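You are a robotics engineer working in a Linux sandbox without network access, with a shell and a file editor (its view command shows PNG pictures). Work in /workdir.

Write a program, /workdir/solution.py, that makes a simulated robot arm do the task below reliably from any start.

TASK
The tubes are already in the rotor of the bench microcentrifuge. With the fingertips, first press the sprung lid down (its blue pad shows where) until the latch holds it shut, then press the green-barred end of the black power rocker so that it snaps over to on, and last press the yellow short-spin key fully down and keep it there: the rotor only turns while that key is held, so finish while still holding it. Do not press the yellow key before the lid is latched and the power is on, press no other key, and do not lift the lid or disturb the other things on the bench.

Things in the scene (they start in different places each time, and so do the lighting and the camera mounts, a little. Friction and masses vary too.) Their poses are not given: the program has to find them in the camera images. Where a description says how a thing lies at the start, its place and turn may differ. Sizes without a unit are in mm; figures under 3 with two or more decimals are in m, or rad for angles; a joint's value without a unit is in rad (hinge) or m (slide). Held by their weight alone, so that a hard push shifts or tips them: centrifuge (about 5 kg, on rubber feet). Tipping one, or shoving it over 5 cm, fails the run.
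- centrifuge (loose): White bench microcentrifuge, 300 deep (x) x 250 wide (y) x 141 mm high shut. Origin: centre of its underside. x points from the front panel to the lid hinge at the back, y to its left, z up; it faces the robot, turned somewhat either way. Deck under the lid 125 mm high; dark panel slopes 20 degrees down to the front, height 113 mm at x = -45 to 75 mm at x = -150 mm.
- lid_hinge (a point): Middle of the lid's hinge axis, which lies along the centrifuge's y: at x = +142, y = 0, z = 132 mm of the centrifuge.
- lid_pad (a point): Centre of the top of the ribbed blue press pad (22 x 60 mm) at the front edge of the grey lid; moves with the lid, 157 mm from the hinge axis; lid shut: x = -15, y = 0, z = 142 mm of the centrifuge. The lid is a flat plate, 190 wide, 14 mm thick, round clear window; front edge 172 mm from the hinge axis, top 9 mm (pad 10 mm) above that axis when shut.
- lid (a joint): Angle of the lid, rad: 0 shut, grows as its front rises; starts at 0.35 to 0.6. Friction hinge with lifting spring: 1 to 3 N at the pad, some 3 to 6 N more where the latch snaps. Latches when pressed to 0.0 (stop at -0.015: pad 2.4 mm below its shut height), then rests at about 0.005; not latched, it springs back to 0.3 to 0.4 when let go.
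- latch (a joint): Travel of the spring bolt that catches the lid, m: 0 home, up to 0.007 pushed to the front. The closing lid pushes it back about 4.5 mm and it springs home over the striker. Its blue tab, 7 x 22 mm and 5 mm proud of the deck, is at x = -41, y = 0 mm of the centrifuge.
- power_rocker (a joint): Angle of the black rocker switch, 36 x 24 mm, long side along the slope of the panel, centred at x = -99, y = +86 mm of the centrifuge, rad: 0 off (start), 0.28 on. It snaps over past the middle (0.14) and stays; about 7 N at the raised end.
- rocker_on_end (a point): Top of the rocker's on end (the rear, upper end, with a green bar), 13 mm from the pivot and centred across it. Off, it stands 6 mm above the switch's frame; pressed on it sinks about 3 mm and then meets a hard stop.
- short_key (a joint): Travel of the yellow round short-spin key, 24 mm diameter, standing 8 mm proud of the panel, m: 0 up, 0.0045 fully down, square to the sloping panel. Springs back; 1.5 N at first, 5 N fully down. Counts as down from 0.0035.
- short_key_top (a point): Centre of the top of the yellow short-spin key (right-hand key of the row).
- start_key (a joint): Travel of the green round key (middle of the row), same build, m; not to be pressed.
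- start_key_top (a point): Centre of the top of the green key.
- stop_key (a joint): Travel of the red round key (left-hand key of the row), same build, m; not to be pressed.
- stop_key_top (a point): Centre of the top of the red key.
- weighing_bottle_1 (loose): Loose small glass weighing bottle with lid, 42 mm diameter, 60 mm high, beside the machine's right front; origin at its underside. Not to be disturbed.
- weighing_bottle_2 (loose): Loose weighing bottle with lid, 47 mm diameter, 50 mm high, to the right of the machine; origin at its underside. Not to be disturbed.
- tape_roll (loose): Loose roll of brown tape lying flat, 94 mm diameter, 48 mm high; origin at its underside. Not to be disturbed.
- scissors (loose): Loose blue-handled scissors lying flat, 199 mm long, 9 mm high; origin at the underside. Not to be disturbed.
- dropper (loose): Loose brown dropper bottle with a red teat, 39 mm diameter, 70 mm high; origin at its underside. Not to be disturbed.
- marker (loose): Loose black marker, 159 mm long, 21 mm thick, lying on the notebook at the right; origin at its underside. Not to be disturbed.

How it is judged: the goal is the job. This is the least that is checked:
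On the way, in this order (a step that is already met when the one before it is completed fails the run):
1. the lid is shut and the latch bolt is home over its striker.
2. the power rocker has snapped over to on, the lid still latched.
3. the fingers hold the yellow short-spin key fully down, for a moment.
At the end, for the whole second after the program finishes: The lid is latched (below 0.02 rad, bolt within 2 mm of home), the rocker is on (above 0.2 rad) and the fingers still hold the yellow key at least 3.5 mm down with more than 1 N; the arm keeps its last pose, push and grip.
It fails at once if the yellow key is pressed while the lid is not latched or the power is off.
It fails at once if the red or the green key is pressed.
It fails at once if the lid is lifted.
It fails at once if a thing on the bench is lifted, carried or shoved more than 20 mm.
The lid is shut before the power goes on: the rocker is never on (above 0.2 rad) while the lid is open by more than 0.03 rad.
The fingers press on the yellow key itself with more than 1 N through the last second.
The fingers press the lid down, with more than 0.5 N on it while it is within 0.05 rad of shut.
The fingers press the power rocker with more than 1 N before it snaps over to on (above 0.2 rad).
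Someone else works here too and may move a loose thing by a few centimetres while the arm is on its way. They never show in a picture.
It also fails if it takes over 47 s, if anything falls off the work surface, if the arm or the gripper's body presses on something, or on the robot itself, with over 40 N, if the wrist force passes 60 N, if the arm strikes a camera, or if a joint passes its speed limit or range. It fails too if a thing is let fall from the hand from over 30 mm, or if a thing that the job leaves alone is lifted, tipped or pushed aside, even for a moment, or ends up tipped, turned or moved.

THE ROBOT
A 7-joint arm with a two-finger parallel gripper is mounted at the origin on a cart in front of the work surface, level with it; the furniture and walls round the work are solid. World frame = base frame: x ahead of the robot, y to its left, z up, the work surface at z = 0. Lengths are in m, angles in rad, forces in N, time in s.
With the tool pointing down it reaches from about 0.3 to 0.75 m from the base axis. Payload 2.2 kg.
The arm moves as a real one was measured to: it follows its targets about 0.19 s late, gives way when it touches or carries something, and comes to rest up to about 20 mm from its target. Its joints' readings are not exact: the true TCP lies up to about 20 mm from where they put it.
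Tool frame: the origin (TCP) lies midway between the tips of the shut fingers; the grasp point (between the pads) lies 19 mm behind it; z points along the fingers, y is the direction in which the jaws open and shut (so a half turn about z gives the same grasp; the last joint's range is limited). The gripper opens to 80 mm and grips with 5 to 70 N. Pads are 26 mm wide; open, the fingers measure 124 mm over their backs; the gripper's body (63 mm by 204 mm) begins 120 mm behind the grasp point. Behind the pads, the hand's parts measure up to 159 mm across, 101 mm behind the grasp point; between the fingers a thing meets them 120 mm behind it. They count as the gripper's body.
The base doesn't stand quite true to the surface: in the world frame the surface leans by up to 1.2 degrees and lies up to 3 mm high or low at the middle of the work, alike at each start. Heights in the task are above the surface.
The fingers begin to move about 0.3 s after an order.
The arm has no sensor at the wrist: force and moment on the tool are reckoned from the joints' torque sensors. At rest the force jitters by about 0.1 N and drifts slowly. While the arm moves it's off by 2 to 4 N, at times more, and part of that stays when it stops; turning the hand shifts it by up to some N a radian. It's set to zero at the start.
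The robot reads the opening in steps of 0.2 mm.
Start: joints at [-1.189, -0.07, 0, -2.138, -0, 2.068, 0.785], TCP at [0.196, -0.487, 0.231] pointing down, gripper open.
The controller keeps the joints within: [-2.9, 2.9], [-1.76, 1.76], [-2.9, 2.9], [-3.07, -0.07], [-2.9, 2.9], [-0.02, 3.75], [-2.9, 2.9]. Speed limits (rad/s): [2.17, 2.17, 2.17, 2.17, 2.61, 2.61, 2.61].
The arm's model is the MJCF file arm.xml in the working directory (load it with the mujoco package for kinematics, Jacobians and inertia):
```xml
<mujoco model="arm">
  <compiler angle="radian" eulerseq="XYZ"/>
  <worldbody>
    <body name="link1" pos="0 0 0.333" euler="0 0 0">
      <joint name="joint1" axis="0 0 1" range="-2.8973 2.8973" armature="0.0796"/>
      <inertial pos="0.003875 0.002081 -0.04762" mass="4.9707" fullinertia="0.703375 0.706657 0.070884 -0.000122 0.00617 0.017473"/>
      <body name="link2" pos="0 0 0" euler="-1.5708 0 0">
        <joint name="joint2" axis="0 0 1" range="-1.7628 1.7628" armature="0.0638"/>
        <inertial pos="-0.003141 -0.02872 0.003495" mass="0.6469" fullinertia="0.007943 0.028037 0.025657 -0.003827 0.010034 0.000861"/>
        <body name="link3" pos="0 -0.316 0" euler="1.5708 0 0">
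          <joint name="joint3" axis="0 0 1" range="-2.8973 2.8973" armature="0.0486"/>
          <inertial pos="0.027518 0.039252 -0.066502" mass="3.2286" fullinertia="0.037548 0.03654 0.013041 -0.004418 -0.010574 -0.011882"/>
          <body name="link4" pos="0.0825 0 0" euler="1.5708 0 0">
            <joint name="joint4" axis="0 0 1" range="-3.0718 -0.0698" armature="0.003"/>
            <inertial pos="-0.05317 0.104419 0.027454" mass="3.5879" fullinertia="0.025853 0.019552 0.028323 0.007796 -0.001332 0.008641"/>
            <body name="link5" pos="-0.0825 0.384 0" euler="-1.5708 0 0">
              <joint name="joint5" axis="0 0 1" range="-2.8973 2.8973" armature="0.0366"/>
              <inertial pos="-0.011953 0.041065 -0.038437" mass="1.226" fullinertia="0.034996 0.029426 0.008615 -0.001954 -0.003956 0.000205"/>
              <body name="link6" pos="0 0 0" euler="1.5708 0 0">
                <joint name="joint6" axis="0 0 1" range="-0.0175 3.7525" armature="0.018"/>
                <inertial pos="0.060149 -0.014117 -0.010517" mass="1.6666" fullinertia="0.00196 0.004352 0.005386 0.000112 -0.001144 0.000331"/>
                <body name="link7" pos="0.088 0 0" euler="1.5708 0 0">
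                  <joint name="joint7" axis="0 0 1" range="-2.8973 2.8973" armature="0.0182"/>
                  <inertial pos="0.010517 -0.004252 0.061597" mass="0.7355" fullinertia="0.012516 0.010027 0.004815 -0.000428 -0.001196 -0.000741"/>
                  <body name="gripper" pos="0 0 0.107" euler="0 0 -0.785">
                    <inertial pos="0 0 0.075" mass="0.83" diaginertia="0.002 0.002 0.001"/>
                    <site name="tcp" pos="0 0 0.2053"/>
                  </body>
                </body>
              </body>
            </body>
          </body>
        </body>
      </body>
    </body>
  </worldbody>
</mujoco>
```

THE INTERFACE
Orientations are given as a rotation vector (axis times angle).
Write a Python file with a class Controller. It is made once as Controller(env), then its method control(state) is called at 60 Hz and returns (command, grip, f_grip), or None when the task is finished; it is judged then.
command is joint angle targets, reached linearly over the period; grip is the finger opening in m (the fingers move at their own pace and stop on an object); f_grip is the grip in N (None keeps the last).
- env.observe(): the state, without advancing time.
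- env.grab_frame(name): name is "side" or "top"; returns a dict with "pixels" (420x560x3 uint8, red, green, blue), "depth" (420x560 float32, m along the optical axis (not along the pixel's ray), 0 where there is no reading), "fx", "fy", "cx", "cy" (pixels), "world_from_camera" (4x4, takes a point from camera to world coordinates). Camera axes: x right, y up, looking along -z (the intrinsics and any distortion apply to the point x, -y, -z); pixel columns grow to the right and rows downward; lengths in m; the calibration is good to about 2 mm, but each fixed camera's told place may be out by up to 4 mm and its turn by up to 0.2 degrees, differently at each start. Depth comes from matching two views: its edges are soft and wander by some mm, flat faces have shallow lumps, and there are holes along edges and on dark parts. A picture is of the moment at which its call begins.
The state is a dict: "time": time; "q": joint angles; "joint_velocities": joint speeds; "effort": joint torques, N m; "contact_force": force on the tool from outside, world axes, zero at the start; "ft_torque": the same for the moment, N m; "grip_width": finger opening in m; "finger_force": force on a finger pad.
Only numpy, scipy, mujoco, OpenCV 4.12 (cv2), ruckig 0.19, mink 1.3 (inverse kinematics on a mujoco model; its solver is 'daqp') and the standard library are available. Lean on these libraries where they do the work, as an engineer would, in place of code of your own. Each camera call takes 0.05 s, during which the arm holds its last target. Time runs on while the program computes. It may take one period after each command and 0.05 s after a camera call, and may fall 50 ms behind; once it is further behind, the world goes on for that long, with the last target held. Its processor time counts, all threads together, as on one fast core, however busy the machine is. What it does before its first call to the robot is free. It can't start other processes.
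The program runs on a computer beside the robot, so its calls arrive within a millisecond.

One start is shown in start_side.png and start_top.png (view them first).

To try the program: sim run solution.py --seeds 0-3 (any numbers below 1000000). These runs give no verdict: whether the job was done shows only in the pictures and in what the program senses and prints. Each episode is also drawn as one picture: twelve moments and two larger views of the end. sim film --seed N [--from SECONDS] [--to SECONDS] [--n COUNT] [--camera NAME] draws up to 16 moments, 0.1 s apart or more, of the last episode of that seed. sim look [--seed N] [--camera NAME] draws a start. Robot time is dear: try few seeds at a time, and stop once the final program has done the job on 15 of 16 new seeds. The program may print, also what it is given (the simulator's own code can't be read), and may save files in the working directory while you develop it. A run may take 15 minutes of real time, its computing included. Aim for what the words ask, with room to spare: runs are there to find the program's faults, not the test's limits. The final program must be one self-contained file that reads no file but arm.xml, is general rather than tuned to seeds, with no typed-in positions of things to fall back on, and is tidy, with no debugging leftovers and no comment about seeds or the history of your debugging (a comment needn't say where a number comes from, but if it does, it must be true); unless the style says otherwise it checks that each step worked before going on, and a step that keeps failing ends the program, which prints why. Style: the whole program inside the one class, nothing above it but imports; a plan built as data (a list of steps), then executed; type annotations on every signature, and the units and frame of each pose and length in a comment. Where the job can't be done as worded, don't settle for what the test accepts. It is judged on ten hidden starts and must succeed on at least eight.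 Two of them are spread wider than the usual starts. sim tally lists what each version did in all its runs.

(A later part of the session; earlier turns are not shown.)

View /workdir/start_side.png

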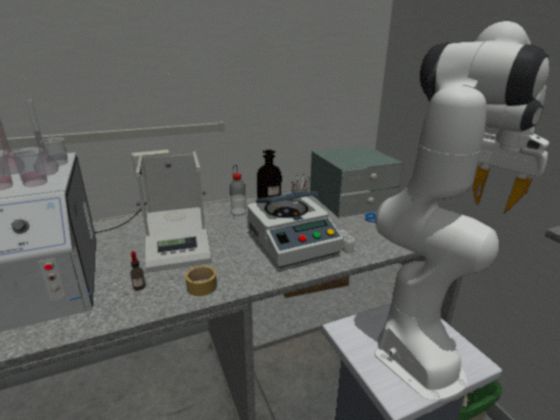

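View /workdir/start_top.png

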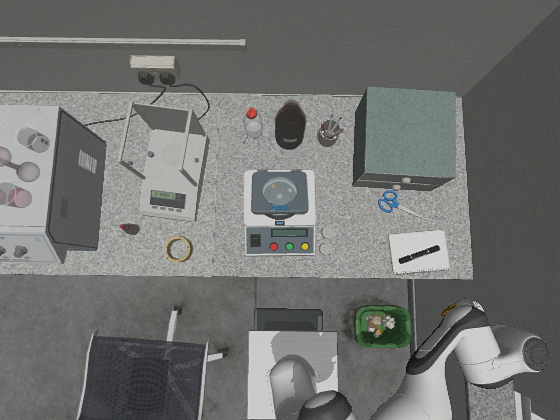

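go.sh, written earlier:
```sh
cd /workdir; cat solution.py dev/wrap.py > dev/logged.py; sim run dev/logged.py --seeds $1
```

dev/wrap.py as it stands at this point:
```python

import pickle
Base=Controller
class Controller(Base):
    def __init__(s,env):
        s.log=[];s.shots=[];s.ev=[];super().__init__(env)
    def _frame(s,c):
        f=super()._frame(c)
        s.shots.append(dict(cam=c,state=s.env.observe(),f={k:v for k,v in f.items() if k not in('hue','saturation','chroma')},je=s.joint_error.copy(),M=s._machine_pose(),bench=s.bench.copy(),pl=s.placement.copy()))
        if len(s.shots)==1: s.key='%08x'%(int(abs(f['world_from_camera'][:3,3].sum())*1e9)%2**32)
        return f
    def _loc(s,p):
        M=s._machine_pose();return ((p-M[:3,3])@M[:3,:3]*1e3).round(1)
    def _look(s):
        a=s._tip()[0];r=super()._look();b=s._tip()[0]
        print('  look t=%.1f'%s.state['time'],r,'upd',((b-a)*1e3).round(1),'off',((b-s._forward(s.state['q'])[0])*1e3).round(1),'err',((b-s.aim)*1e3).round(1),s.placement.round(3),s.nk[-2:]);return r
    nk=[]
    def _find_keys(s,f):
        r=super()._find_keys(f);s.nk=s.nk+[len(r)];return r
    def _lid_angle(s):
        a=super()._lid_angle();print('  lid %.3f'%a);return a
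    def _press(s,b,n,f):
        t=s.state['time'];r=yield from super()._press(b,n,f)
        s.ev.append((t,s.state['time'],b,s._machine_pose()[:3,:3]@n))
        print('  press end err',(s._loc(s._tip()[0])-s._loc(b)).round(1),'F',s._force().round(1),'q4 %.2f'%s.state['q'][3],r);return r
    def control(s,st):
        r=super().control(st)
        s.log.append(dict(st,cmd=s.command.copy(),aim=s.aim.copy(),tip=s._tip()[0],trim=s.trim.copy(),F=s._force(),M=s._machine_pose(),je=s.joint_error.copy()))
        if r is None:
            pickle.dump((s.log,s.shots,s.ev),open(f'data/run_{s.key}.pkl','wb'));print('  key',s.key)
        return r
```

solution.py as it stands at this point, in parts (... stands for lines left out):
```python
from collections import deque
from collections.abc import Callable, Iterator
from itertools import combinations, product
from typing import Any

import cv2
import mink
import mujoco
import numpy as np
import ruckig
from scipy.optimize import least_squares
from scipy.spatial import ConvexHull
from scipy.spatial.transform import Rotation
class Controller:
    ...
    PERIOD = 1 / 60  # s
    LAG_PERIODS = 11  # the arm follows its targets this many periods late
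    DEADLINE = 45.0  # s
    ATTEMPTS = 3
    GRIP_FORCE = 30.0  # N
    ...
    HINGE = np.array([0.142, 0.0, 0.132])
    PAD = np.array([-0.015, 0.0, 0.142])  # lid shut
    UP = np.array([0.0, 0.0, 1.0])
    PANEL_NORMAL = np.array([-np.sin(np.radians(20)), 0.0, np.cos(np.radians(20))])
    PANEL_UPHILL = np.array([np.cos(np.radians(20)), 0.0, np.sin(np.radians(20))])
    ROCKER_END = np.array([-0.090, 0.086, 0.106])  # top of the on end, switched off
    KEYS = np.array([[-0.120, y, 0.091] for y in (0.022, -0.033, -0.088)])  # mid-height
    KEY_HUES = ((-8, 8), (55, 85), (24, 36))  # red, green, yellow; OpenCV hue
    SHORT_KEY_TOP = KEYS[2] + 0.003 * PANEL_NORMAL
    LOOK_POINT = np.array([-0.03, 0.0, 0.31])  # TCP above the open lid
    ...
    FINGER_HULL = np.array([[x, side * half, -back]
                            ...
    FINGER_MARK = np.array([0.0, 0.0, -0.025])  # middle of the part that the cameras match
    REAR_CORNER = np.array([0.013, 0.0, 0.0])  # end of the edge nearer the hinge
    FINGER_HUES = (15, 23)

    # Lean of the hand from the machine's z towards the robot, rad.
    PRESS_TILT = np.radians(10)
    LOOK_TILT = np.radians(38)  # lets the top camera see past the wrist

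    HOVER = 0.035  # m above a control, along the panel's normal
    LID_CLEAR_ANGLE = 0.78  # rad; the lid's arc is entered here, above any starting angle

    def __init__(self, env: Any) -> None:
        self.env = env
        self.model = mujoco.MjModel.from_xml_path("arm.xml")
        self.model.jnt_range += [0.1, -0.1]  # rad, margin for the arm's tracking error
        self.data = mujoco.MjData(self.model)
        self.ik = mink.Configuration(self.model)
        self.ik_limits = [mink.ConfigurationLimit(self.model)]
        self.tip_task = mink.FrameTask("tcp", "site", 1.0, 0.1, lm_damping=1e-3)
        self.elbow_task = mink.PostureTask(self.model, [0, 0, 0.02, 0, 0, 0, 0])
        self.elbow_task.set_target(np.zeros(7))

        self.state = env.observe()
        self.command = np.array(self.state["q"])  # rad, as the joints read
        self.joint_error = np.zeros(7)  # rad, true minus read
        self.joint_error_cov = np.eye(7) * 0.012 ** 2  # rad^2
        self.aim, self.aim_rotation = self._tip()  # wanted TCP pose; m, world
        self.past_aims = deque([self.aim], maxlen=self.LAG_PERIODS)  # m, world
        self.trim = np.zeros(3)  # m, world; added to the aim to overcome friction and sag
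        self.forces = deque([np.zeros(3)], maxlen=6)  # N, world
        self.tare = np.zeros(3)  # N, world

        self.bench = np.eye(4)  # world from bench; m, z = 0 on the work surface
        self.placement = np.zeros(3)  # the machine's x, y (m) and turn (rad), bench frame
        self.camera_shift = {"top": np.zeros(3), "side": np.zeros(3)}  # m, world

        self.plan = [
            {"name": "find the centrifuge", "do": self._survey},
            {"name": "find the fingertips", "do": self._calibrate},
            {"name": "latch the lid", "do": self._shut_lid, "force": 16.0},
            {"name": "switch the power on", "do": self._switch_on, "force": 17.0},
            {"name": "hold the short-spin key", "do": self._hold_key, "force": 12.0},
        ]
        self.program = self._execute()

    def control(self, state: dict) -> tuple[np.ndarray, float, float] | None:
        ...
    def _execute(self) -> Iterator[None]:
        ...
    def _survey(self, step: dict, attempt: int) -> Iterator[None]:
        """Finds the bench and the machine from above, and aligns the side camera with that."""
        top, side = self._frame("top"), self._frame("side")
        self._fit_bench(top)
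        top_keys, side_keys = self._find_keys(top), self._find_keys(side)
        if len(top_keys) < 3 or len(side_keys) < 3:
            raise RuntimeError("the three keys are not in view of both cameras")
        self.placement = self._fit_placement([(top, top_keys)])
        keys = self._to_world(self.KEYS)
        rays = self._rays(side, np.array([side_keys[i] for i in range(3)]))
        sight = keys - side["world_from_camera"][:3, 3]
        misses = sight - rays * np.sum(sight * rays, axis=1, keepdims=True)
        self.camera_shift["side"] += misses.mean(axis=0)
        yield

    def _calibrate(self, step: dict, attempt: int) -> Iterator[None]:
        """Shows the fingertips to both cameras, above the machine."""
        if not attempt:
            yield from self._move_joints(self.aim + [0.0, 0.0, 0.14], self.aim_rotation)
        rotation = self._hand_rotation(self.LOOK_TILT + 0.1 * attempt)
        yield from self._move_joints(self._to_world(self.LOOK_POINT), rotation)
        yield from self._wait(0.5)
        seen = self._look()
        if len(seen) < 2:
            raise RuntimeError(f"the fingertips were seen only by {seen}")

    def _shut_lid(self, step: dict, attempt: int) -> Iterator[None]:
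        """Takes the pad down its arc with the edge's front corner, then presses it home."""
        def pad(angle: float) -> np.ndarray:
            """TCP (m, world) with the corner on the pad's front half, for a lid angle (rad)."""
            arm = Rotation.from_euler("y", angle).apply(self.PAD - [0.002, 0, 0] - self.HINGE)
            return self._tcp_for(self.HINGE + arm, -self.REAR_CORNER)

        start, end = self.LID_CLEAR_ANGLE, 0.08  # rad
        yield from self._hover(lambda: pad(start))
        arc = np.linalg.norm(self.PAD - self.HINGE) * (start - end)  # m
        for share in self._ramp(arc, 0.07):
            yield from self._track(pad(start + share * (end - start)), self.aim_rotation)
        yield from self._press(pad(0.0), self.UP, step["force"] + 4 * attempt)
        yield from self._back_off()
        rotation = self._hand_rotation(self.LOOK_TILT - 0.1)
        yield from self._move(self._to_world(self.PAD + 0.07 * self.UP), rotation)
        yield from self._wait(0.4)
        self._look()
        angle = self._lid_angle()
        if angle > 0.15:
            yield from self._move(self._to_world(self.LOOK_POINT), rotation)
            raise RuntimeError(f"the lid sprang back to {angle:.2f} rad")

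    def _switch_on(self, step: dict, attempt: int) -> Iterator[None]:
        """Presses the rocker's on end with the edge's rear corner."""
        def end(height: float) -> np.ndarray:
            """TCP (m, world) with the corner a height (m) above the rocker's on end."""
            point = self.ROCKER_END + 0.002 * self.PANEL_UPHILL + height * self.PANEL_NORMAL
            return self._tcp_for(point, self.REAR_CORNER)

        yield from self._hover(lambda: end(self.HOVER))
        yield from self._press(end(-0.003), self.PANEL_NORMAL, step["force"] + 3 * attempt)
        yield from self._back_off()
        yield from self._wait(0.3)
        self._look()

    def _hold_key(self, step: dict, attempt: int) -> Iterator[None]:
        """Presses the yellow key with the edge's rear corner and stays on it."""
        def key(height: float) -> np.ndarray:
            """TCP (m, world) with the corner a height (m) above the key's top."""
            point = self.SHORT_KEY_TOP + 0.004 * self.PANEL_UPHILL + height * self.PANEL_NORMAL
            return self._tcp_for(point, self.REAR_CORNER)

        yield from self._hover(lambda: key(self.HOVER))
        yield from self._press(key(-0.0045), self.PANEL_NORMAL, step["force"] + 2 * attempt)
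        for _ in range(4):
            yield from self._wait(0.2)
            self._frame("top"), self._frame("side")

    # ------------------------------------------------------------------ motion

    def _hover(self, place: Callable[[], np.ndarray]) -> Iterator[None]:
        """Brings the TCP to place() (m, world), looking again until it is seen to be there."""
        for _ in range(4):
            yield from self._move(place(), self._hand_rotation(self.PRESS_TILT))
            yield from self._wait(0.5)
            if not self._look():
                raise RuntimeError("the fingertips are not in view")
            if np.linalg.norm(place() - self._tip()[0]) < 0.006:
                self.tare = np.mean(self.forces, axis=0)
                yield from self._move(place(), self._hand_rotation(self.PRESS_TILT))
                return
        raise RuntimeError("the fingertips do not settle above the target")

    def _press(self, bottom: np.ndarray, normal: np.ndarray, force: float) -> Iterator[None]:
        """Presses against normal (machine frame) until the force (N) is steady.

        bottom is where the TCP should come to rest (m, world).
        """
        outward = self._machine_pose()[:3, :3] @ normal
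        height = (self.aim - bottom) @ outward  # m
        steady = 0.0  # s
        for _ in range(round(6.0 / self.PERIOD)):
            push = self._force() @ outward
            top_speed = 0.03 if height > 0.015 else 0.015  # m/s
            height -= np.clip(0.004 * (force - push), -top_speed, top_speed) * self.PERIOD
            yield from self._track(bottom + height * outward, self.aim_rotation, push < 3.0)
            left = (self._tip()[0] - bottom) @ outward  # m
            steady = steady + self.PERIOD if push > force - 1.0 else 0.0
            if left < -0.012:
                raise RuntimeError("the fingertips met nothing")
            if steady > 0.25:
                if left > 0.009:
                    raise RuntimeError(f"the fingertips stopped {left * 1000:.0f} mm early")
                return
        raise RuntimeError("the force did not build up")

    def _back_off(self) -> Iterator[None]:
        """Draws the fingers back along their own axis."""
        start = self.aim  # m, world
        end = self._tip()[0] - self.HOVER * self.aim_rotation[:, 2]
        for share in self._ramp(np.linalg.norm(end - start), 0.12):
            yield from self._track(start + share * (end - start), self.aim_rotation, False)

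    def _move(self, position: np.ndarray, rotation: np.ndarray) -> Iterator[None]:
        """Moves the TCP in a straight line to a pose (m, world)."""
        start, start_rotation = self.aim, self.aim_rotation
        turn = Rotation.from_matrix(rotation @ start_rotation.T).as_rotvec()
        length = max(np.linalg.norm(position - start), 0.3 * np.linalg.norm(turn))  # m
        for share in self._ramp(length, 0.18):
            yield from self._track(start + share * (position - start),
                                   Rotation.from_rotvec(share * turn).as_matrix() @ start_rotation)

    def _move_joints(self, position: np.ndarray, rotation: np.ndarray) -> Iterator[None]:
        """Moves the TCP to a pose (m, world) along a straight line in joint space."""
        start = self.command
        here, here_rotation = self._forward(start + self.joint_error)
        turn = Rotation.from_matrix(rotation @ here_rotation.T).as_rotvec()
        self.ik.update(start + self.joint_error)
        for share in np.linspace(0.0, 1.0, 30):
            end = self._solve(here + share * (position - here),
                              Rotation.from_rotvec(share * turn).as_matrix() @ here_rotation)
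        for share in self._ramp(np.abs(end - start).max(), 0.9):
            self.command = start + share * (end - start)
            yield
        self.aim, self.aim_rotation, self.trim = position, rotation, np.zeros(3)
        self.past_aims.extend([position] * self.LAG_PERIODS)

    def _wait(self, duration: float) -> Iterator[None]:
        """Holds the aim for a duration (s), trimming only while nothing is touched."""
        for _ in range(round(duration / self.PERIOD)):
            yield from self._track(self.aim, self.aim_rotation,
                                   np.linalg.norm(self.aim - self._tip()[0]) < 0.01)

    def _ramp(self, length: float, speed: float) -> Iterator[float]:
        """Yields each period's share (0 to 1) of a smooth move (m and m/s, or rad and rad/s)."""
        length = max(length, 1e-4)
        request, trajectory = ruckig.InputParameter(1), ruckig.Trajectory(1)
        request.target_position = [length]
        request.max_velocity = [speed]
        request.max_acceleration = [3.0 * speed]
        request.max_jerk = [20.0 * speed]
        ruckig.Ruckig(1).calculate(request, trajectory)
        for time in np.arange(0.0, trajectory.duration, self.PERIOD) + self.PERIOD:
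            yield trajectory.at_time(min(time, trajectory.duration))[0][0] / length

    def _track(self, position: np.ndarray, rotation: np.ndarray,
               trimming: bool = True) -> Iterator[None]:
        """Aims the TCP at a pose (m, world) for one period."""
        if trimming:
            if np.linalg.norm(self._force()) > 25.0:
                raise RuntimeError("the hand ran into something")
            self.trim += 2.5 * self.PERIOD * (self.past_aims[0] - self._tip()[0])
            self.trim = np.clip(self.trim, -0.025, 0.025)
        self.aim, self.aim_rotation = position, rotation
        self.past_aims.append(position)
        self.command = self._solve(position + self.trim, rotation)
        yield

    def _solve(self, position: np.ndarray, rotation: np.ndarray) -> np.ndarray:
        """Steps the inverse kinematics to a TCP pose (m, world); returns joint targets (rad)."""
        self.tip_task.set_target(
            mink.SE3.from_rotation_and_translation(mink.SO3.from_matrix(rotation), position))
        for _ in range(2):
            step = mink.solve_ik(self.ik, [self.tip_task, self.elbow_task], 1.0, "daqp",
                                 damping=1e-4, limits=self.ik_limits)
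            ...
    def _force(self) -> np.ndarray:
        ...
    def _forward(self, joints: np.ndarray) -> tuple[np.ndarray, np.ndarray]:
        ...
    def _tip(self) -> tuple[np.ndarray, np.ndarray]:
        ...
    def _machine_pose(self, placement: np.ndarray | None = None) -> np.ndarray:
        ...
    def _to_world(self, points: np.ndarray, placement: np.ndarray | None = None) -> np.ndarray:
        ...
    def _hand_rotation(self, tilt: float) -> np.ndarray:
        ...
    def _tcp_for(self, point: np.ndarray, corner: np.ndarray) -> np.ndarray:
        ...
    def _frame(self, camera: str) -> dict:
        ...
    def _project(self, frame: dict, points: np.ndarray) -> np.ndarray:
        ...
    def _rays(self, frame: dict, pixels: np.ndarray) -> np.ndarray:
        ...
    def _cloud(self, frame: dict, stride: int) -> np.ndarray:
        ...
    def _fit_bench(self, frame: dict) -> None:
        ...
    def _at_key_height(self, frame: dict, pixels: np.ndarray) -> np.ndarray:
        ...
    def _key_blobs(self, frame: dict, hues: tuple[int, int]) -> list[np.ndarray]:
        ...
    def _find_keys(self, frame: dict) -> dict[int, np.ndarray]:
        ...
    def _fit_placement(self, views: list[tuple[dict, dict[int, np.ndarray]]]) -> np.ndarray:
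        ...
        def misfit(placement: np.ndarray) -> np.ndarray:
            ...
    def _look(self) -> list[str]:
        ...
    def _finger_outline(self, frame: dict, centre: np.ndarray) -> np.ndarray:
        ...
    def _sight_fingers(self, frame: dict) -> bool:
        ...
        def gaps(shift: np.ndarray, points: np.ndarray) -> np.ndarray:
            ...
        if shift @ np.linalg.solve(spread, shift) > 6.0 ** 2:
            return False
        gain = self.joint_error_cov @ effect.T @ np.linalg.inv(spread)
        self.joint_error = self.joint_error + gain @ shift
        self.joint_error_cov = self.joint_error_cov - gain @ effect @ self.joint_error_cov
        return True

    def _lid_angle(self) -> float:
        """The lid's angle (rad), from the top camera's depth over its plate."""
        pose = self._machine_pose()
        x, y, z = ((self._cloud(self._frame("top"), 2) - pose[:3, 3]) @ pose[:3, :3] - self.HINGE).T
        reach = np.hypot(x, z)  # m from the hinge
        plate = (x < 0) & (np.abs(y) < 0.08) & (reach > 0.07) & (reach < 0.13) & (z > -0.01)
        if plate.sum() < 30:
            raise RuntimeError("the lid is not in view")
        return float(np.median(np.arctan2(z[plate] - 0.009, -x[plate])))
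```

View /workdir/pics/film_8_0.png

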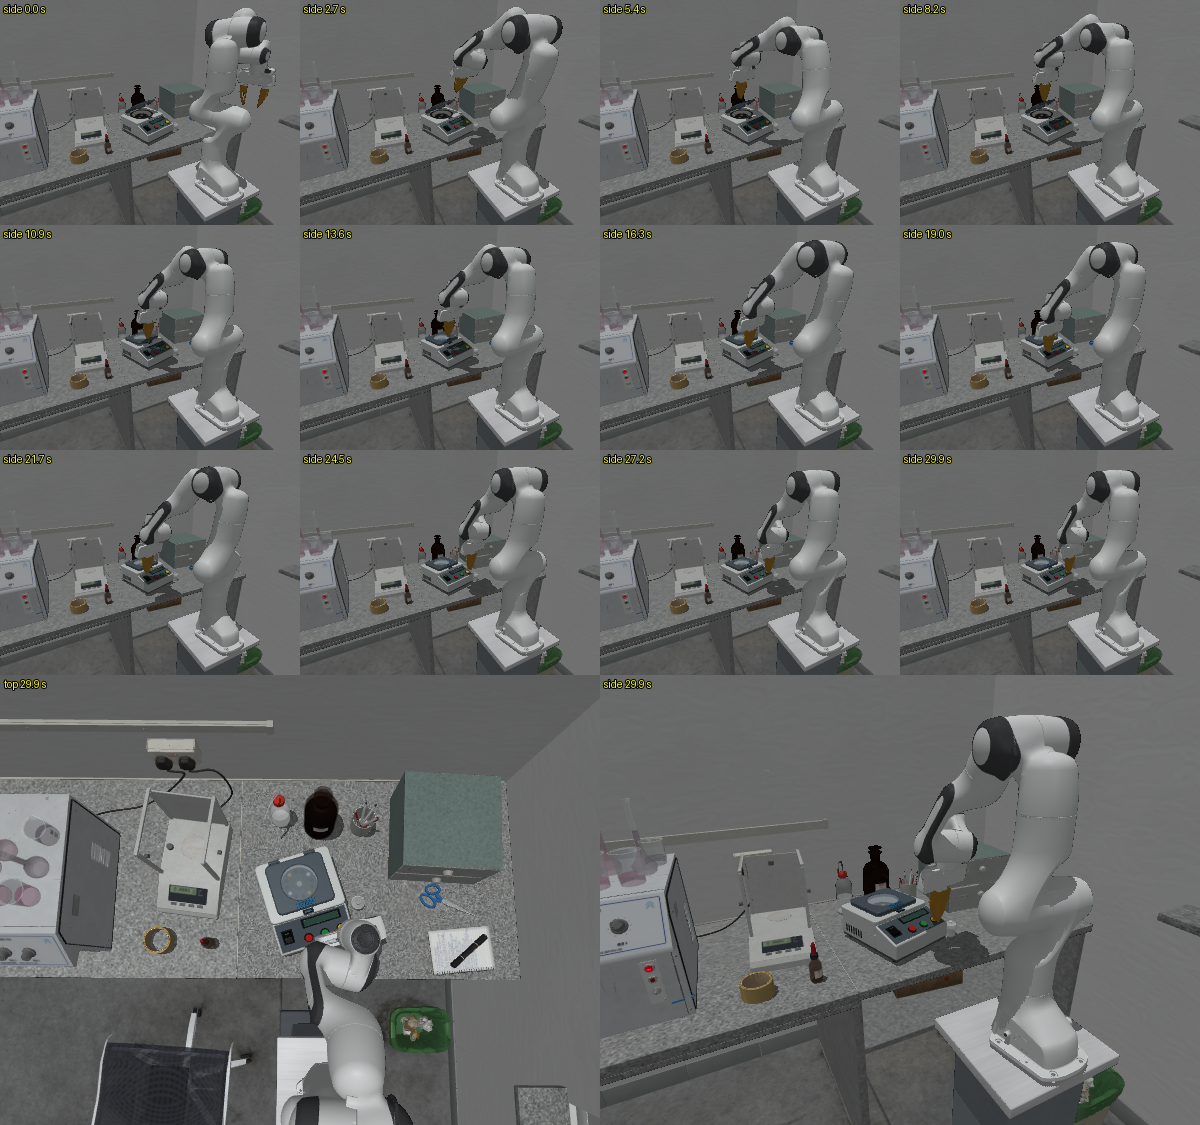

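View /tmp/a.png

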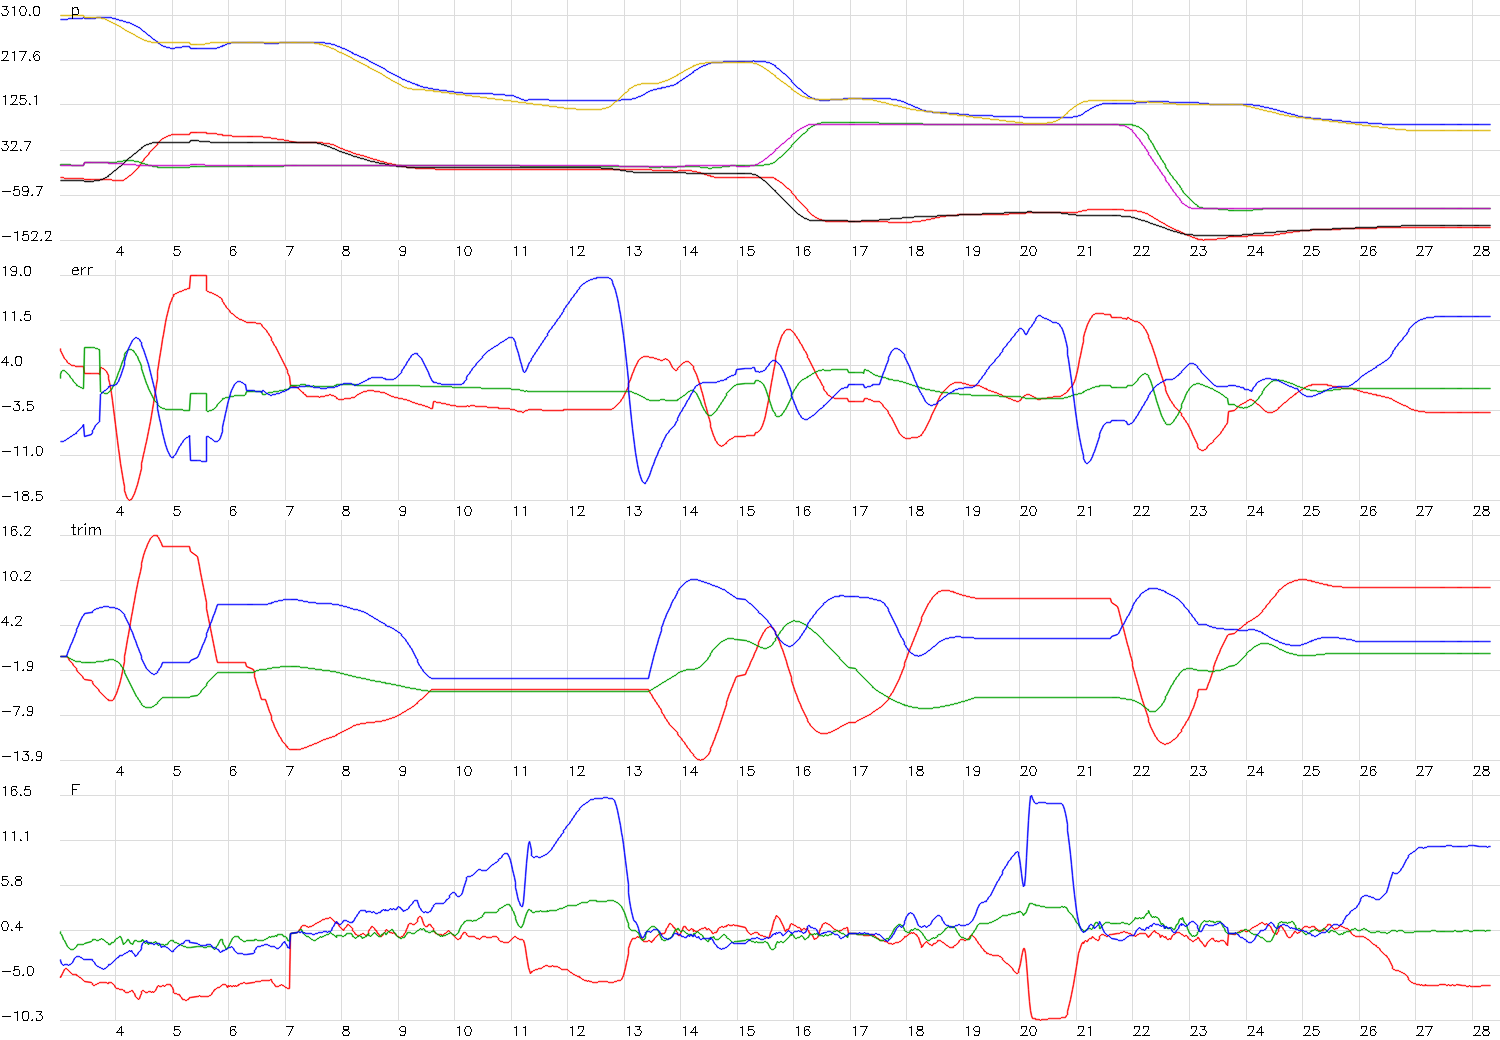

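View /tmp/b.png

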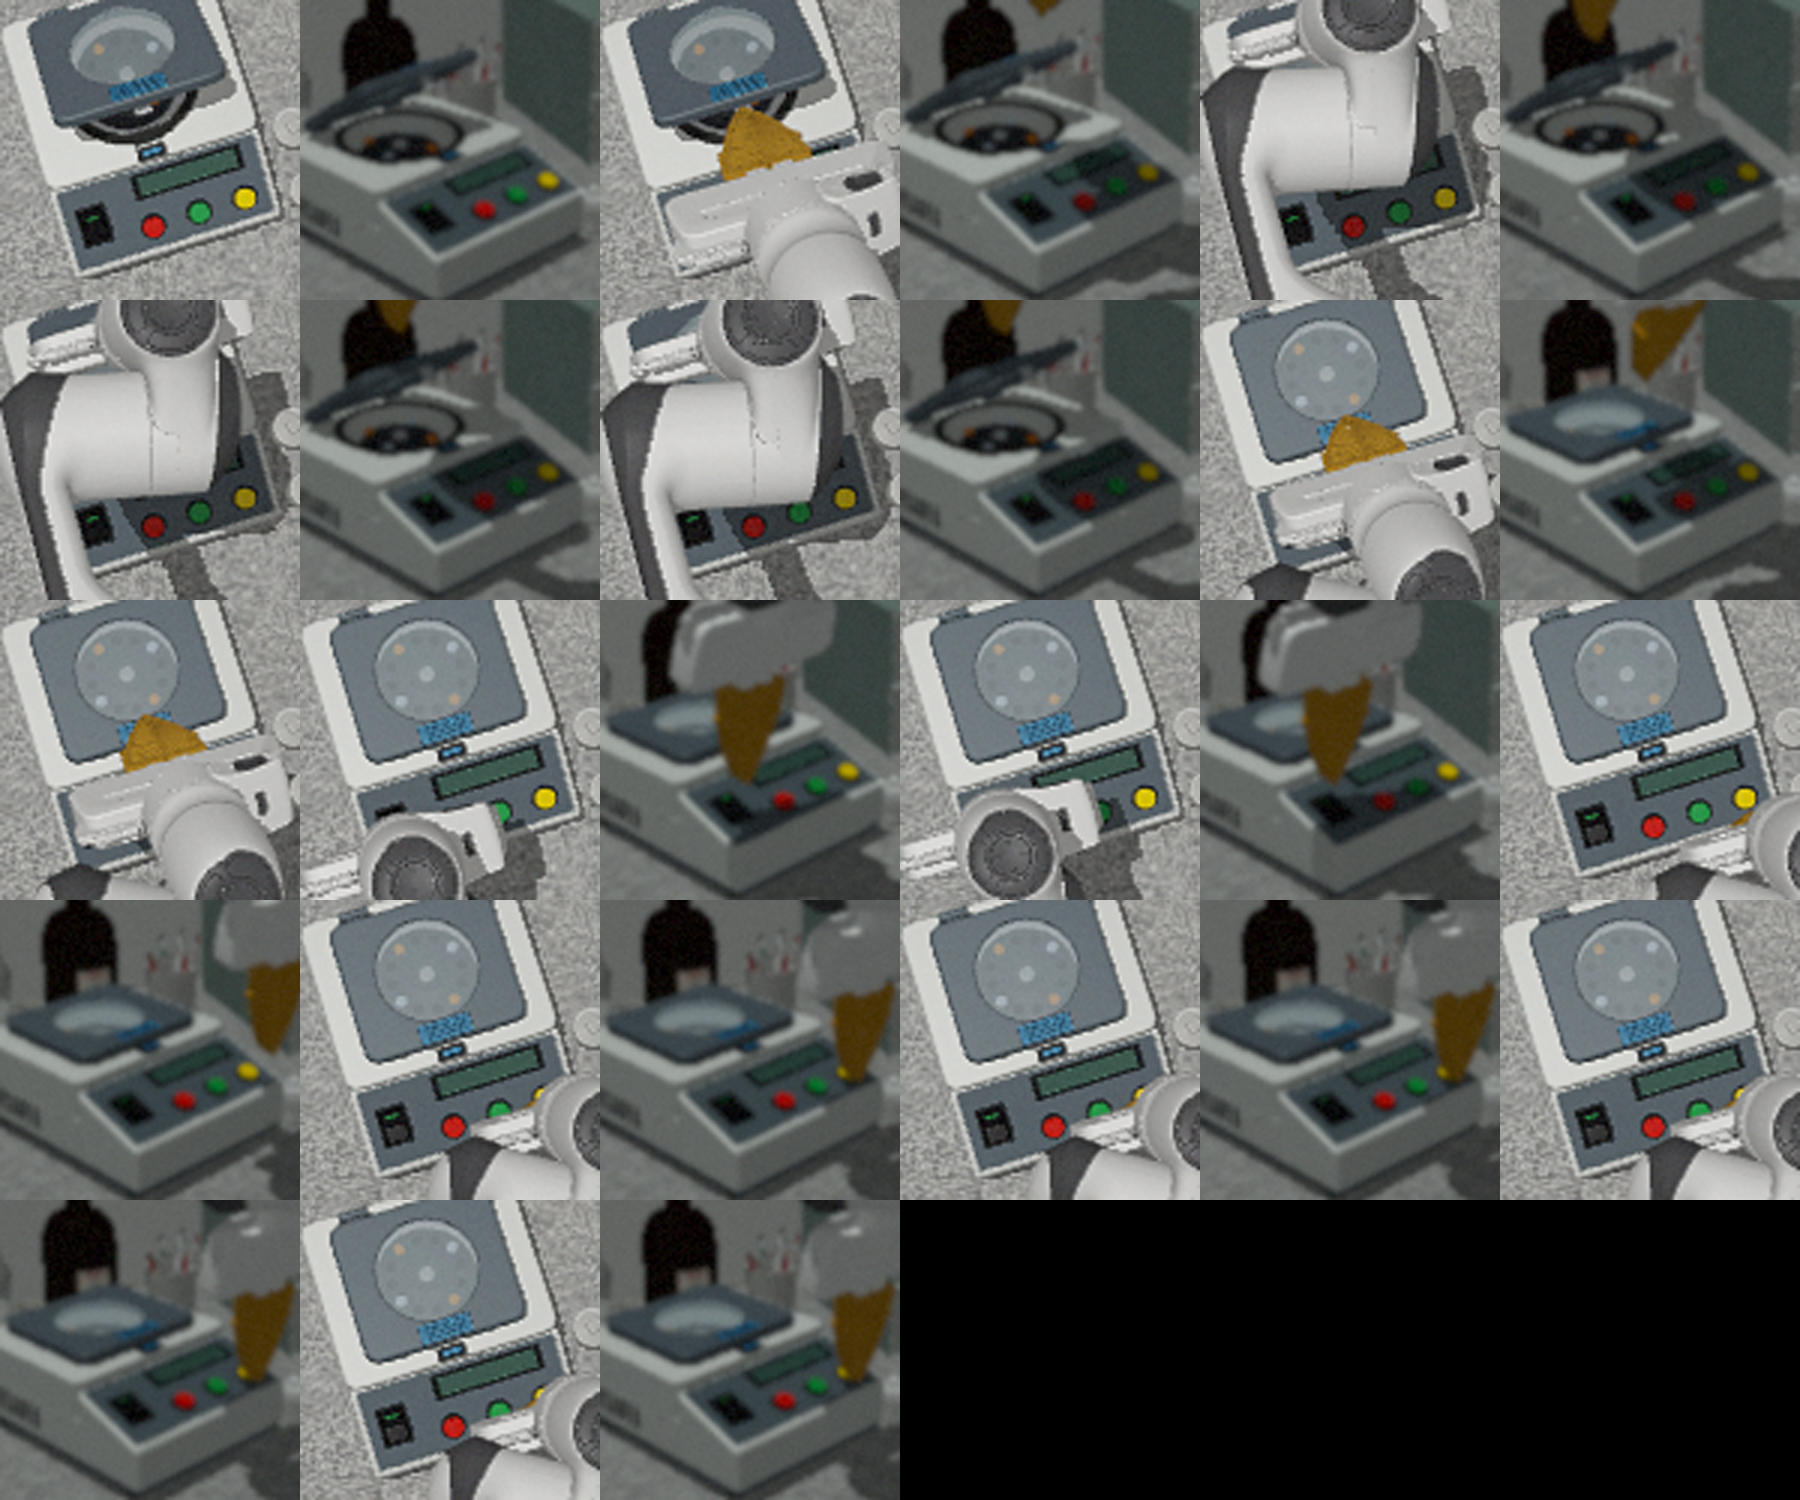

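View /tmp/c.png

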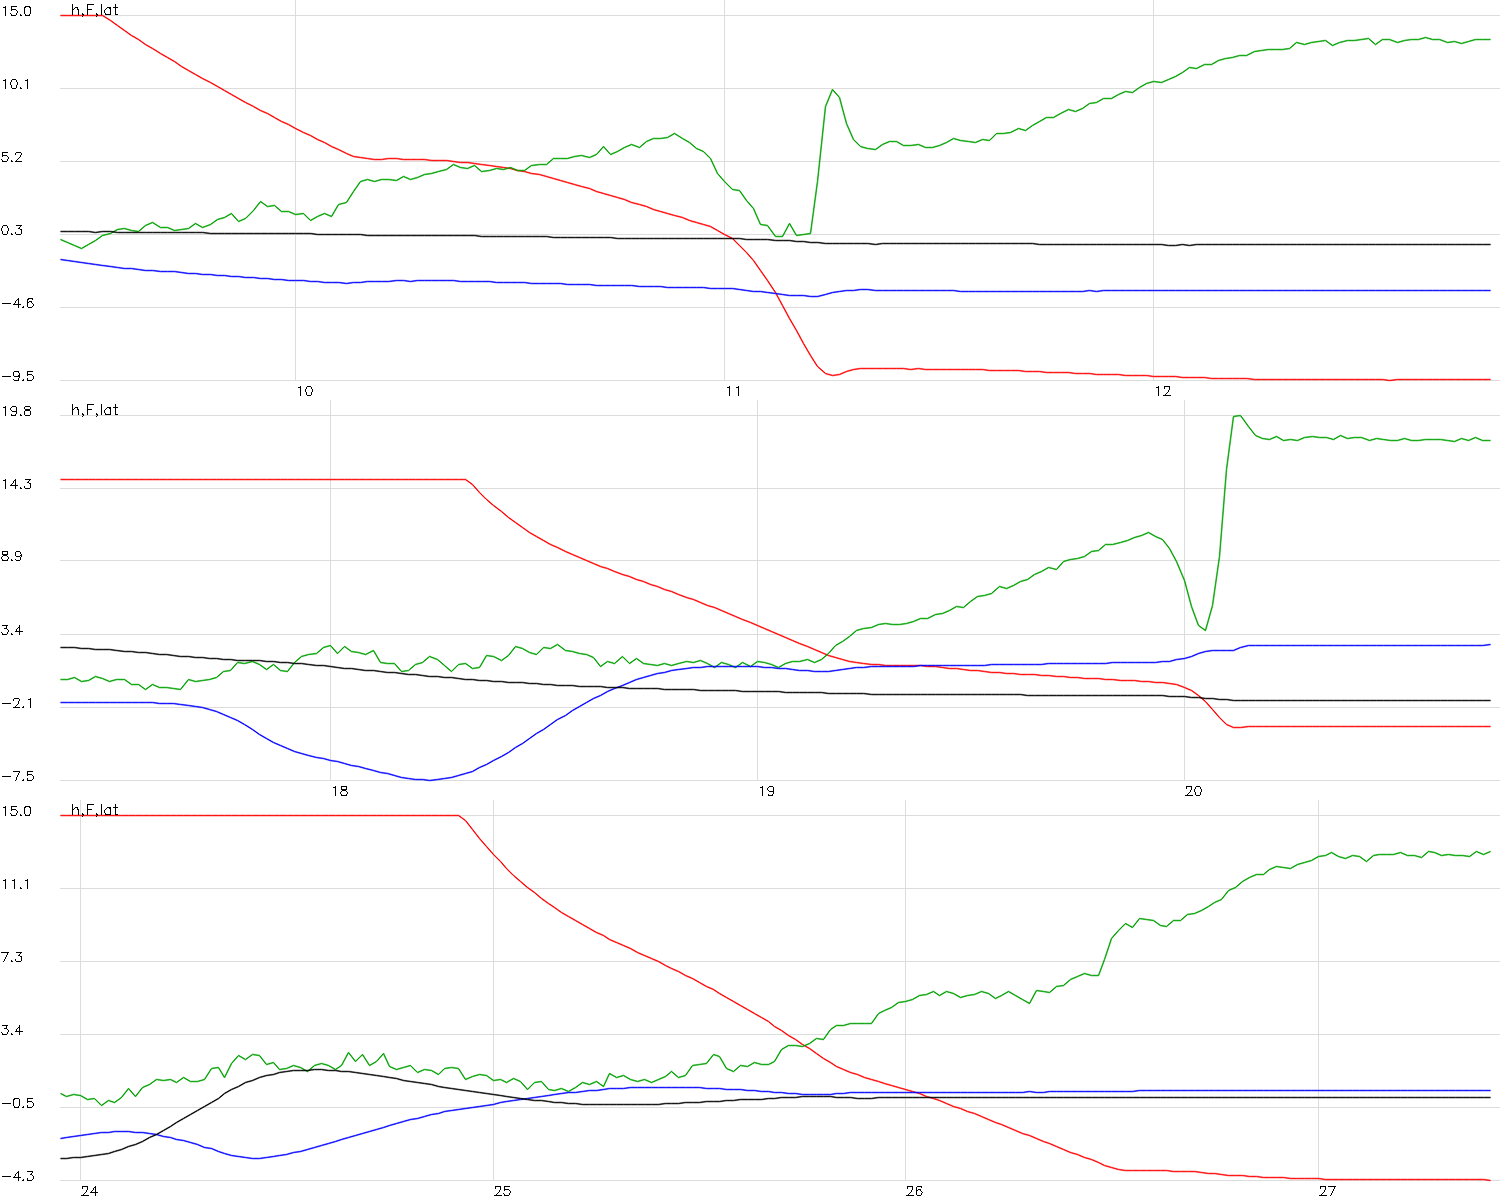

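```bash
cd /workdir; python - <<'E'
s=open('solution.py').read()
def rep(a,b):
    global s
    assert s.count(a)==1,a
    s=s.replace(a,b)
def between(a,b,new):
    global s
    i=s.index(a);j=s.index(b,i);s=s[:i]+new+s[j:]
rep("Callable, Iterator","Callable, Generator, Iterator")
rep("    LID_CLEAR_ANGLE = 0.78  # rad; the lid's arc is entered here, above any starting angle\n","    LID_LEAD = 0.25  # rad; the lid's arc is entered this far above the lid\n")
rep('''        self.forces = deque([np.zeros(3)], maxlen=6)''','''        self.miss = np.zeros(3)  # m, world; the delayed aim minus the TCP
        self.forces = deque([np.zeros(3)], maxlen=4)''')
rep('''        self.camera_shift =''','''        self.lid_angle = 0.0  # rad
        self.camera_shift =''')
rep('"force": 16.0','"force": 17.0');rep('_switch_on, "force": 17.0','_switch_on, "force": 18.0');rep('"force": 12.0','"force": 13.0')
rep('''        self.plan = [
''','''        # force: N to press with. uphill: m along the panel from the control's centre to where
        # the edge's rear corner lands, one value for each try.
        self.plan = [
''')
rep('_switch_on, "force": 18.0}','_switch_on, "force": 18.0,\n             "uphill": (0.005, 0.010, 0.0)}')
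rep('"force": 13.0}','"force": 13.0,\n             "uphill": (0.006, 0.001, 0.010)}')
rep('''        keys = self._to_world(self.KEYS)
        rays''','''        self.lid_angle = self._measure_lid(top)
        keys = self._to_world(self.KEYS)
        rays''')
rep("yield from self._wait(0.5)\n        seen","yield from self._settle()\n        seen")
between("    def _shut_lid","    def _move_joints",'''    def _shut_lid(self, step: dict, attempt: int) -> Iterator[None]:
        """Takes the pad down its arc with the edge's front corner, then presses it home."""
        def pad(angle: float) -> np.ndarray:
            """TCP (m, world) with the corner on the pad, for a lid angle (rad)."""
            arm = Rotation.from_euler("y", angle).apply(self.PAD - self.HINGE)
            return self._tcp_for(self.HINGE + arm, -self.REAR_CORNER)

        start, end = max(self.lid_angle, 0.4) + self.LID_LEAD, 0.08  # rad
        yield from self._hover(lambda: pad(start))
        arc = np.linalg.norm(self.PAD - self.HINGE) * (start - end)  # m
        for share in self._ramp(arc, 0.07):
            yield from self._track(pad(start + share * (end - start)), self.aim_rotation)
        yield from self._press(pad(-0.015), self.UP, step["force"] + 4 * attempt)
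        yield from self._back_off()
        # High enough for an unlatched lid to spring back, and leaning so the camera sees it.
        yield from self._move(self._to_world(self.PAD + 0.09 * self.UP),
                              self._hand_rotation(self.LOOK_TILT - 0.1))
        yield from self._settle()
        self._look()
        self.lid_angle = self._measure_lid(self._frame("top"))
        if self.lid_angle > 0.15:
            raise RuntimeError(f"the lid sprang back to {self.lid_angle:.2f} rad")

    def _switch_on(self, step: dict, attempt: int) -> Iterator[None]:
        """Presses the rocker's on end, and feels for its snap: the force dips as it gives."""
        heights, pushes = yield from self._press_control(self.ROCKER_END, 0.003, step, attempt)
        peaks = np.maximum.accumulate(pushes)
        dips = np.where(peaks > 4.5, peaks - pushes, 0.0)  # N
        give = heights[np.argmax(pushes[:np.argmax(dips) + 1])] - heights[-1]  # m
        if dips.max() < 2.0 or give < 0.0015:
            raise RuntimeError("the rocker did not snap over")
        yield from self._back_off()

    def _hold_key(self, step: dict, attempt: int) -> Iterator[None]:
        """Presses the yellow key, feels for its stroke and stays on it."""
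        heights, pushes = yield from self._press_control(self.SHORT_KEY_TOP, 0.0045, step, attempt)
        stroke = heights[pushes < 2.0][-1] - heights[-1]  # m
        if stroke < 0.0025:
            raise RuntimeError(f"the key gave only {stroke * 1000:.1f} mm")
        for _ in range(round(0.6 / self.PERIOD)):
            yield
        if self._force() @ self._machine_pose()[:3, :3] @ self.PANEL_NORMAL < 8.0:
            raise RuntimeError("the fingertips slid off the key")

    # ------------------------------------------------------------------ motion

    def _press_control(self, top: np.ndarray, travel: float, step: dict,
                       attempt: int) -> Generator[None, None, np.ndarray]:
        """Presses a control on the panel, given its top (m, machine) and travel (m).

        Returns the record of _press, the forces counted from those just before the touch.
        """
        def above(height: float) -> np.ndarray:
            """TCP (m, world) with the edge's rear corner a height (m) above the control."""
            point = top + step["uphill"][attempt] * self.PANEL_UPHILL + height * self.PANEL_NORMAL
            return self._tcp_for(point, self.REAR_CORNER)

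        yield from self._hover(lambda: above(self.HOVER))
        heights, pushes = yield from self._press(above(-travel), self.PANEL_NORMAL,
                                                 step["force"] + 2 * attempt)
        near = heights < heights[-1] + 0.018
        free = near & (heights > heights[-1] + 0.009)
        if not free.any():
            raise RuntimeError("the fingertips were already touching")
        return np.array([heights[near], pushes[near] - np.median(pushes[free])])

    def _hover(self, place: Callable[[], np.ndarray]) -> Iterator[None]:
        """Brings the TCP to place() (m, world), looking again until it is seen to be there."""
        for _ in range(4):
            yield from self._move(place(), self._hand_rotation(self.PRESS_TILT))
            yield from self._settle()
            if not self._look():
                raise RuntimeError("the fingertips are not in view")
            if np.linalg.norm(place() - self._tip()[0]) < 0.007:
                self.tare = np.mean(self.forces, axis=0)
                yield from self._move(place(), self._hand_rotation(self.PRESS_TILT))
                return
        raise RuntimeError("the fingertips do not settle above the target")

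    def _press(self, bottom: np.ndarray, normal: np.ndarray,
               force: float) -> Generator[None, None, np.ndarray]:
        """Presses against normal (machine frame) until the force (N) is steady.

        bottom is where the TCP should come to rest (m, world). Returns two rows: each period's
        height above bottom (m) and force (N), both along normal.
        """
        outward = self._machine_pose()[:3, :3] @ normal
        sideways = np.eye(3) - np.outer(outward, outward)
        aimed = (self.aim - bottom) @ outward  # m
        steady = 0.0  # s
        record = []
        for _ in range(round(7.0 / self.PERIOD)):
            height, push = (self._tip()[0] - bottom) @ outward, self._force() @ outward
            record.append((height, push))
            steady = steady + self.PERIOD if push > force - 1.0 else 0.0
            if height < -0.018:
                raise RuntimeError("the fingertips met nothing")
            if steady > 0.25:
                if height > 0.008:
                    raise RuntimeError(f"the fingertips stopped {height * 1000:.0f} mm early")
                return np.array(record).T
            top_speed = 0.03 if height > 0.022 else 0.016  # m/s
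            aimed -= np.clip(0.005 * (force - push), -top_speed, top_speed) * self.PERIOD
            yield from self._track(bottom + aimed * outward, self.aim_rotation,
                                   sideways * (push < 5.0))
        raise RuntimeError("the force did not build up")

    def _back_off(self) -> Iterator[None]:
        """Draws the fingers back along their own axis."""
        start = self.aim  # m, world
        end = self._tip()[0] - (self.HOVER + 0.015) * self.aim_rotation[:, 2]
        for share in self._ramp(np.linalg.norm(end - start), 0.12):
            yield from self._track(start + share * (end - start), self.aim_rotation,
                                   np.zeros((3, 3)))
        self.tare = np.mean(self.forces, axis=0)

    def _move(self, position: np.ndarray, rotation: np.ndarray) -> Iterator[None]:
        """Moves the TCP in a straight line to a pose (m, world)."""
        start, start_rotation = self.aim, self.aim_rotation
        turn = Rotation.from_matrix(rotation @ start_rotation.T).as_rotvec()
        length = max(np.linalg.norm(position - start), 0.35 * np.linalg.norm(turn))  # m
        for share in self._ramp(length, 0.16) if length > 0.01 else self._ramp(length, 0.04):
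            yield from self._track(start + share * (position - start),
                                   Rotation.from_rotvec(share * turn).as_matrix() @ start_rotation)

''')
between("    def _wait","    def _ramp",'''    def _settle(self) -> Iterator[None]:
        """Holds the aim until the TCP is near it and still, for at most 1.5 s."""
        recent = deque(maxlen=8)  # m, world
        for period in range(round(1.5 / self.PERIOD)):
            yield from self._track(self.aim, self.aim_rotation)
            recent.append(self._tip()[0])
            if (period > 20 and np.linalg.norm(self.miss) < 0.003
                    and np.linalg.norm(recent[-1] - recent[0]) < 0.0006):
                return

''')
between("    def _track","        self.aim, self.aim_rotation = position, rotation\n        self.past_aims.append",'''    def _track(self, position: np.ndarray, rotation: np.ndarray,
               trimmed: np.ndarray | None = None) -> Iterator[None]:
        """Aims the TCP at a pose (m, world) for one period.

        A PI loop trims out the arm's miss: in free space in every direction, and in contact
        only in those that the projection trimmed (3 x 3, world) keeps.
        """
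        if trimmed is None:
            trimmed = np.eye(3)
            if np.linalg.norm(self._force()) > 22.0:
                raise RuntimeError("the hand ran into something")
        miss = self.past_aims[0] - self._tip()[0]
        change = 0.8 * (miss - self.miss) + 4.0 * self.PERIOD * miss
        self.trim, self.miss = np.clip(self.trim + trimmed @ change, -0.025, 0.025), miss
''')
rep('''        self.past_aims.extend([position] * self.LAG_PERIODS)
''','''        self.past_aims.extend([position] * self.LAG_PERIODS)
        for _ in range(self.LAG_PERIODS):
            yield
        self.miss = position - self._tip()[0]
''')
rep('''    def _lid_angle(self) -> float:''','''    def _measure_lid(self, frame: dict) -> float:''')
rep('self._cloud(self._frame("top"), 2)','self._cloud(frame, 2)')
open('solution.py','w').write(s)
s=open('dev/wrap.py').read()
rep("_lid_angle(s)","_measure_lid(s,f)");rep("_lid_angle()","_measure_lid(f)");rep(",r);return r\n    def control",""");return r
    def _press_control(s,*a):
        r=yield from super()._press_control(*a);h,p=r;pk=np.maximum.accumulate(p);d=np.where(pk>4.5,pk-p,0);i=np.argmax(p[:np.argmax(d)+1])
        print('  dip %.1f peak %.1f give %.1f stroke %.1f final %.1f'%(d.max(),p[i],1e3*(h[i]-h[-1]),1e3*(h[p<2][-1]-h[-1]),p[-1]));return r
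    def control""")
open('dev/wrap.py','w').write(s)
E
sh dev/go.sh 1-3
```

```text
seed 1: ran (31.74 s, 0.07 s of it while the program computed)
  peaks (forces smoothed over 0.04 s; joint_speed as a share of its limit): {'wrist_N': 18.94, 'joint_speed': 0.43}
  printed:
      lid 0.391
    0.1 s, done: find the centrifuge
      look t=4.2 ['top', 'side'] upd [-8.3 10.5 -4.5] off [-8.3 10.7 -4.6] err [-0.1  0.6 -1. ] [0.592 0.082 0.386] [0, 3]
    4.2 s, done: find the fingertips
      look t=6.8 ['side'] upd [ 1.5  3.9 -4.5] off [-8.1 14.8 -6.8] err [ 1.8  0.1 -0.2] [0.592 0.082 0.386] [0, 3]
      look t=8.0 ['side'] upd [ 0.2  0.4 -1. ] off [-7.8 15.  -7.8] err [-1.7 -0.3 -0.3] [0.592 0.082 0.386] [0, 3]
      press end err [-1.4 -0.7 -6.9] F [-9.1 -0.9 17. ] q4 -2.22
      look t=16.1 ['top', 'side'] upd [-0.6 -0.4  0.2] off [-8.4 10.8 -7.8] err [-2.   0.4  1.1] [0.592 0.082 0.386] [0, 3]
      lid -0.031
    16.1 s, done: latch the lid
      look t=18.4 ['side'] upd [-0.  -0.8 -0.2] off [-10.6   8.   -6. ] err [-1.4  1.4  0.1] [0.592 0.082 0.386] [2, 3]
      press end err [ 2.8 -0.4 -2.9] F [-9.4 -2.2 15.7] q4 -2.60
      dip 6.4 peak 7.6 give 4.7 stroke 1.5 final 18.5
    23.4 s, done: switch the power on
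      look t=25.9 ['side'] upd [0.  0.2 0.3] off [-6.8 12.5 -5.1] err [ 2.2 -1.3 -1.2] [0.592 0.082 0.386] [3, 3]
      press end err [ 1.7  0.  -4. ] F [-7.2 -2.2 11.3] q4 -2.50
      dip 0.1 peak 6.6 give 0.6 stroke 5.0 final 12.4
    30.4 s, done: hold the short-spin key
      key 6f587ad0
seed 2: ran (28.99 s, 0.09 s of it while the program computed)
  peaks (forces smoothed over 0.04 s; joint_speed as a share of its limit): {'wrist_N': 18.57, 'joint_speed': 0.43}
  printed:
      lid 0.501
    0.1 s, done: find the centrifuge
      look t=4.1 ['top', 'side'] upd [-2.   6.2 -6.8] off [-2.   6.3 -7.1] err [-0.   0.5 -1.1] [0.586 0.007 0.163] [0, 3]
    4.1 s, done: find the fingertips
      look t=6.7 ['side'] upd [-0.   1.2  2.5] off [-2.9  9.  -5.2] err [ 1.9  0.5 -0.4] [0.586 0.007 0.163] [3, 3]
      press end err [-1.4 -1.  -1.4] F [-6.3  1.2 17. ] q4 -2.28
      look t=14.5 ['top', 'side'] upd [-0.2 -0.3 -0.3] off [-3.4  6.8 -5.8] err [-2.3  0.6  1.6] [0.586 0.007 0.163] [0, 3]
      lid -0.026
    14.5 s, done: latch the lid
      look t=16.7 ['side'] upd [-0.3 -0.3 -0.2] off [-5.5  4.9 -4.8] err [-0.5  1.6  0.5] [0.586 0.007 0.163] [0, 3]
      press end err [ 1.3 -1.   1. ] F [-10.4   0.2  15.4] q4 -2.63
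      dip 5.5 peak 6.5 give 4.7 stroke 1.2 final 16.4
    21.5 s, done: switch the power on
      look t=23.6 ['side'] upd [0.1 0.2 0. ] off [-3.2  7.3 -4.6] err [ 1.4 -2.3 -0.8] [0.586 0.007 0.163] [3, 3]
      press end err [ 0.1  0.2 -0.6] F [-7.9 -2.8 11.2] q4 -2.60
      dip 0.1 peak 4.5 give 2.7 stroke 6.4 final 14.1
    27.6 s, done: hold the short-spin key
      key 6f8ecebf
seed 3: ran (29.64 s, 0.11 s of it while the program computed)
  peaks (forces smoothed over 0.04 s; joint_speed as a share of its limit): {'wrist_N': 20.96, 'joint_speed': 0.44}
  printed:
      lid 0.539
    0.1 s, done: find the centrifuge
      look t=4.2 ['top', 'side'] upd [-4.5 -0.8 -9.4] off [-4.5 -0.8 -9.8] err [ 0.1  0.2 -0.7] [ 0.558 -0.006 -0.164] [0, 3]
    4.2 s, done: find the fingertips
      look t=6.8 ['side'] upd [-0.6  4.4  1.9] off [-6.3  4.1 -7.3] err [ 1.7 -1.  -0.4] [ 0.558 -0.006 -0.164] [2, 3]
      press end err [-1.2  0.8 -2. ] F [-9.5 -1.6 17. ] q4 -2.37
      look t=15.0 ['top', 'side'] upd [-0.  -0.2 -0.3] off [-6.  -0.4 -8.7] err [-2.1 -0.2  2. ] [ 0.558 -0.006 -0.164] [0, 3]
      lid -0.004
    15.0 s, done: latch the lid
      look t=17.1 ['side'] upd [-0.3 -0.2 -0.2] off [-8.2 -0.6 -6.8] err [ 1.5  0.5 -1.2] [ 0.558 -0.006 -0.164] [2, 3]
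      press end err [1.4 0.7 0.7] F [-8.4  0.2 15.6] q4 -2.60
      dip 5.8 peak 9.1 give 4.0 stroke 5.3 final 17.8
    22.1 s, done: switch the power on
      look t=24.2 ['side'] upd [ 0.3 -0.5  0.2] off [-7.7  2.2 -6.3] err [-0.9 -0.   0.4] [ 0.558 -0.006 -0.164] [3, 3]
      press end err [ 0.3 -0.7 -1.4] F [-8.4 -0.6 11.1] q4 -2.81
      dip 0.1 peak 14.0 give -0.0 stroke 5.1 final 13.9
    28.2 s, done: hold the short-spin key
      key 7031c05d
seed 1 drawn, picture: /workdir/pics/film_11_1.png
seed 2 drawn, picture: /workdir/pics/film_11_2.png
seed 3 drawn, picture: /workdir/pics/film_11_3.png
3 run
```

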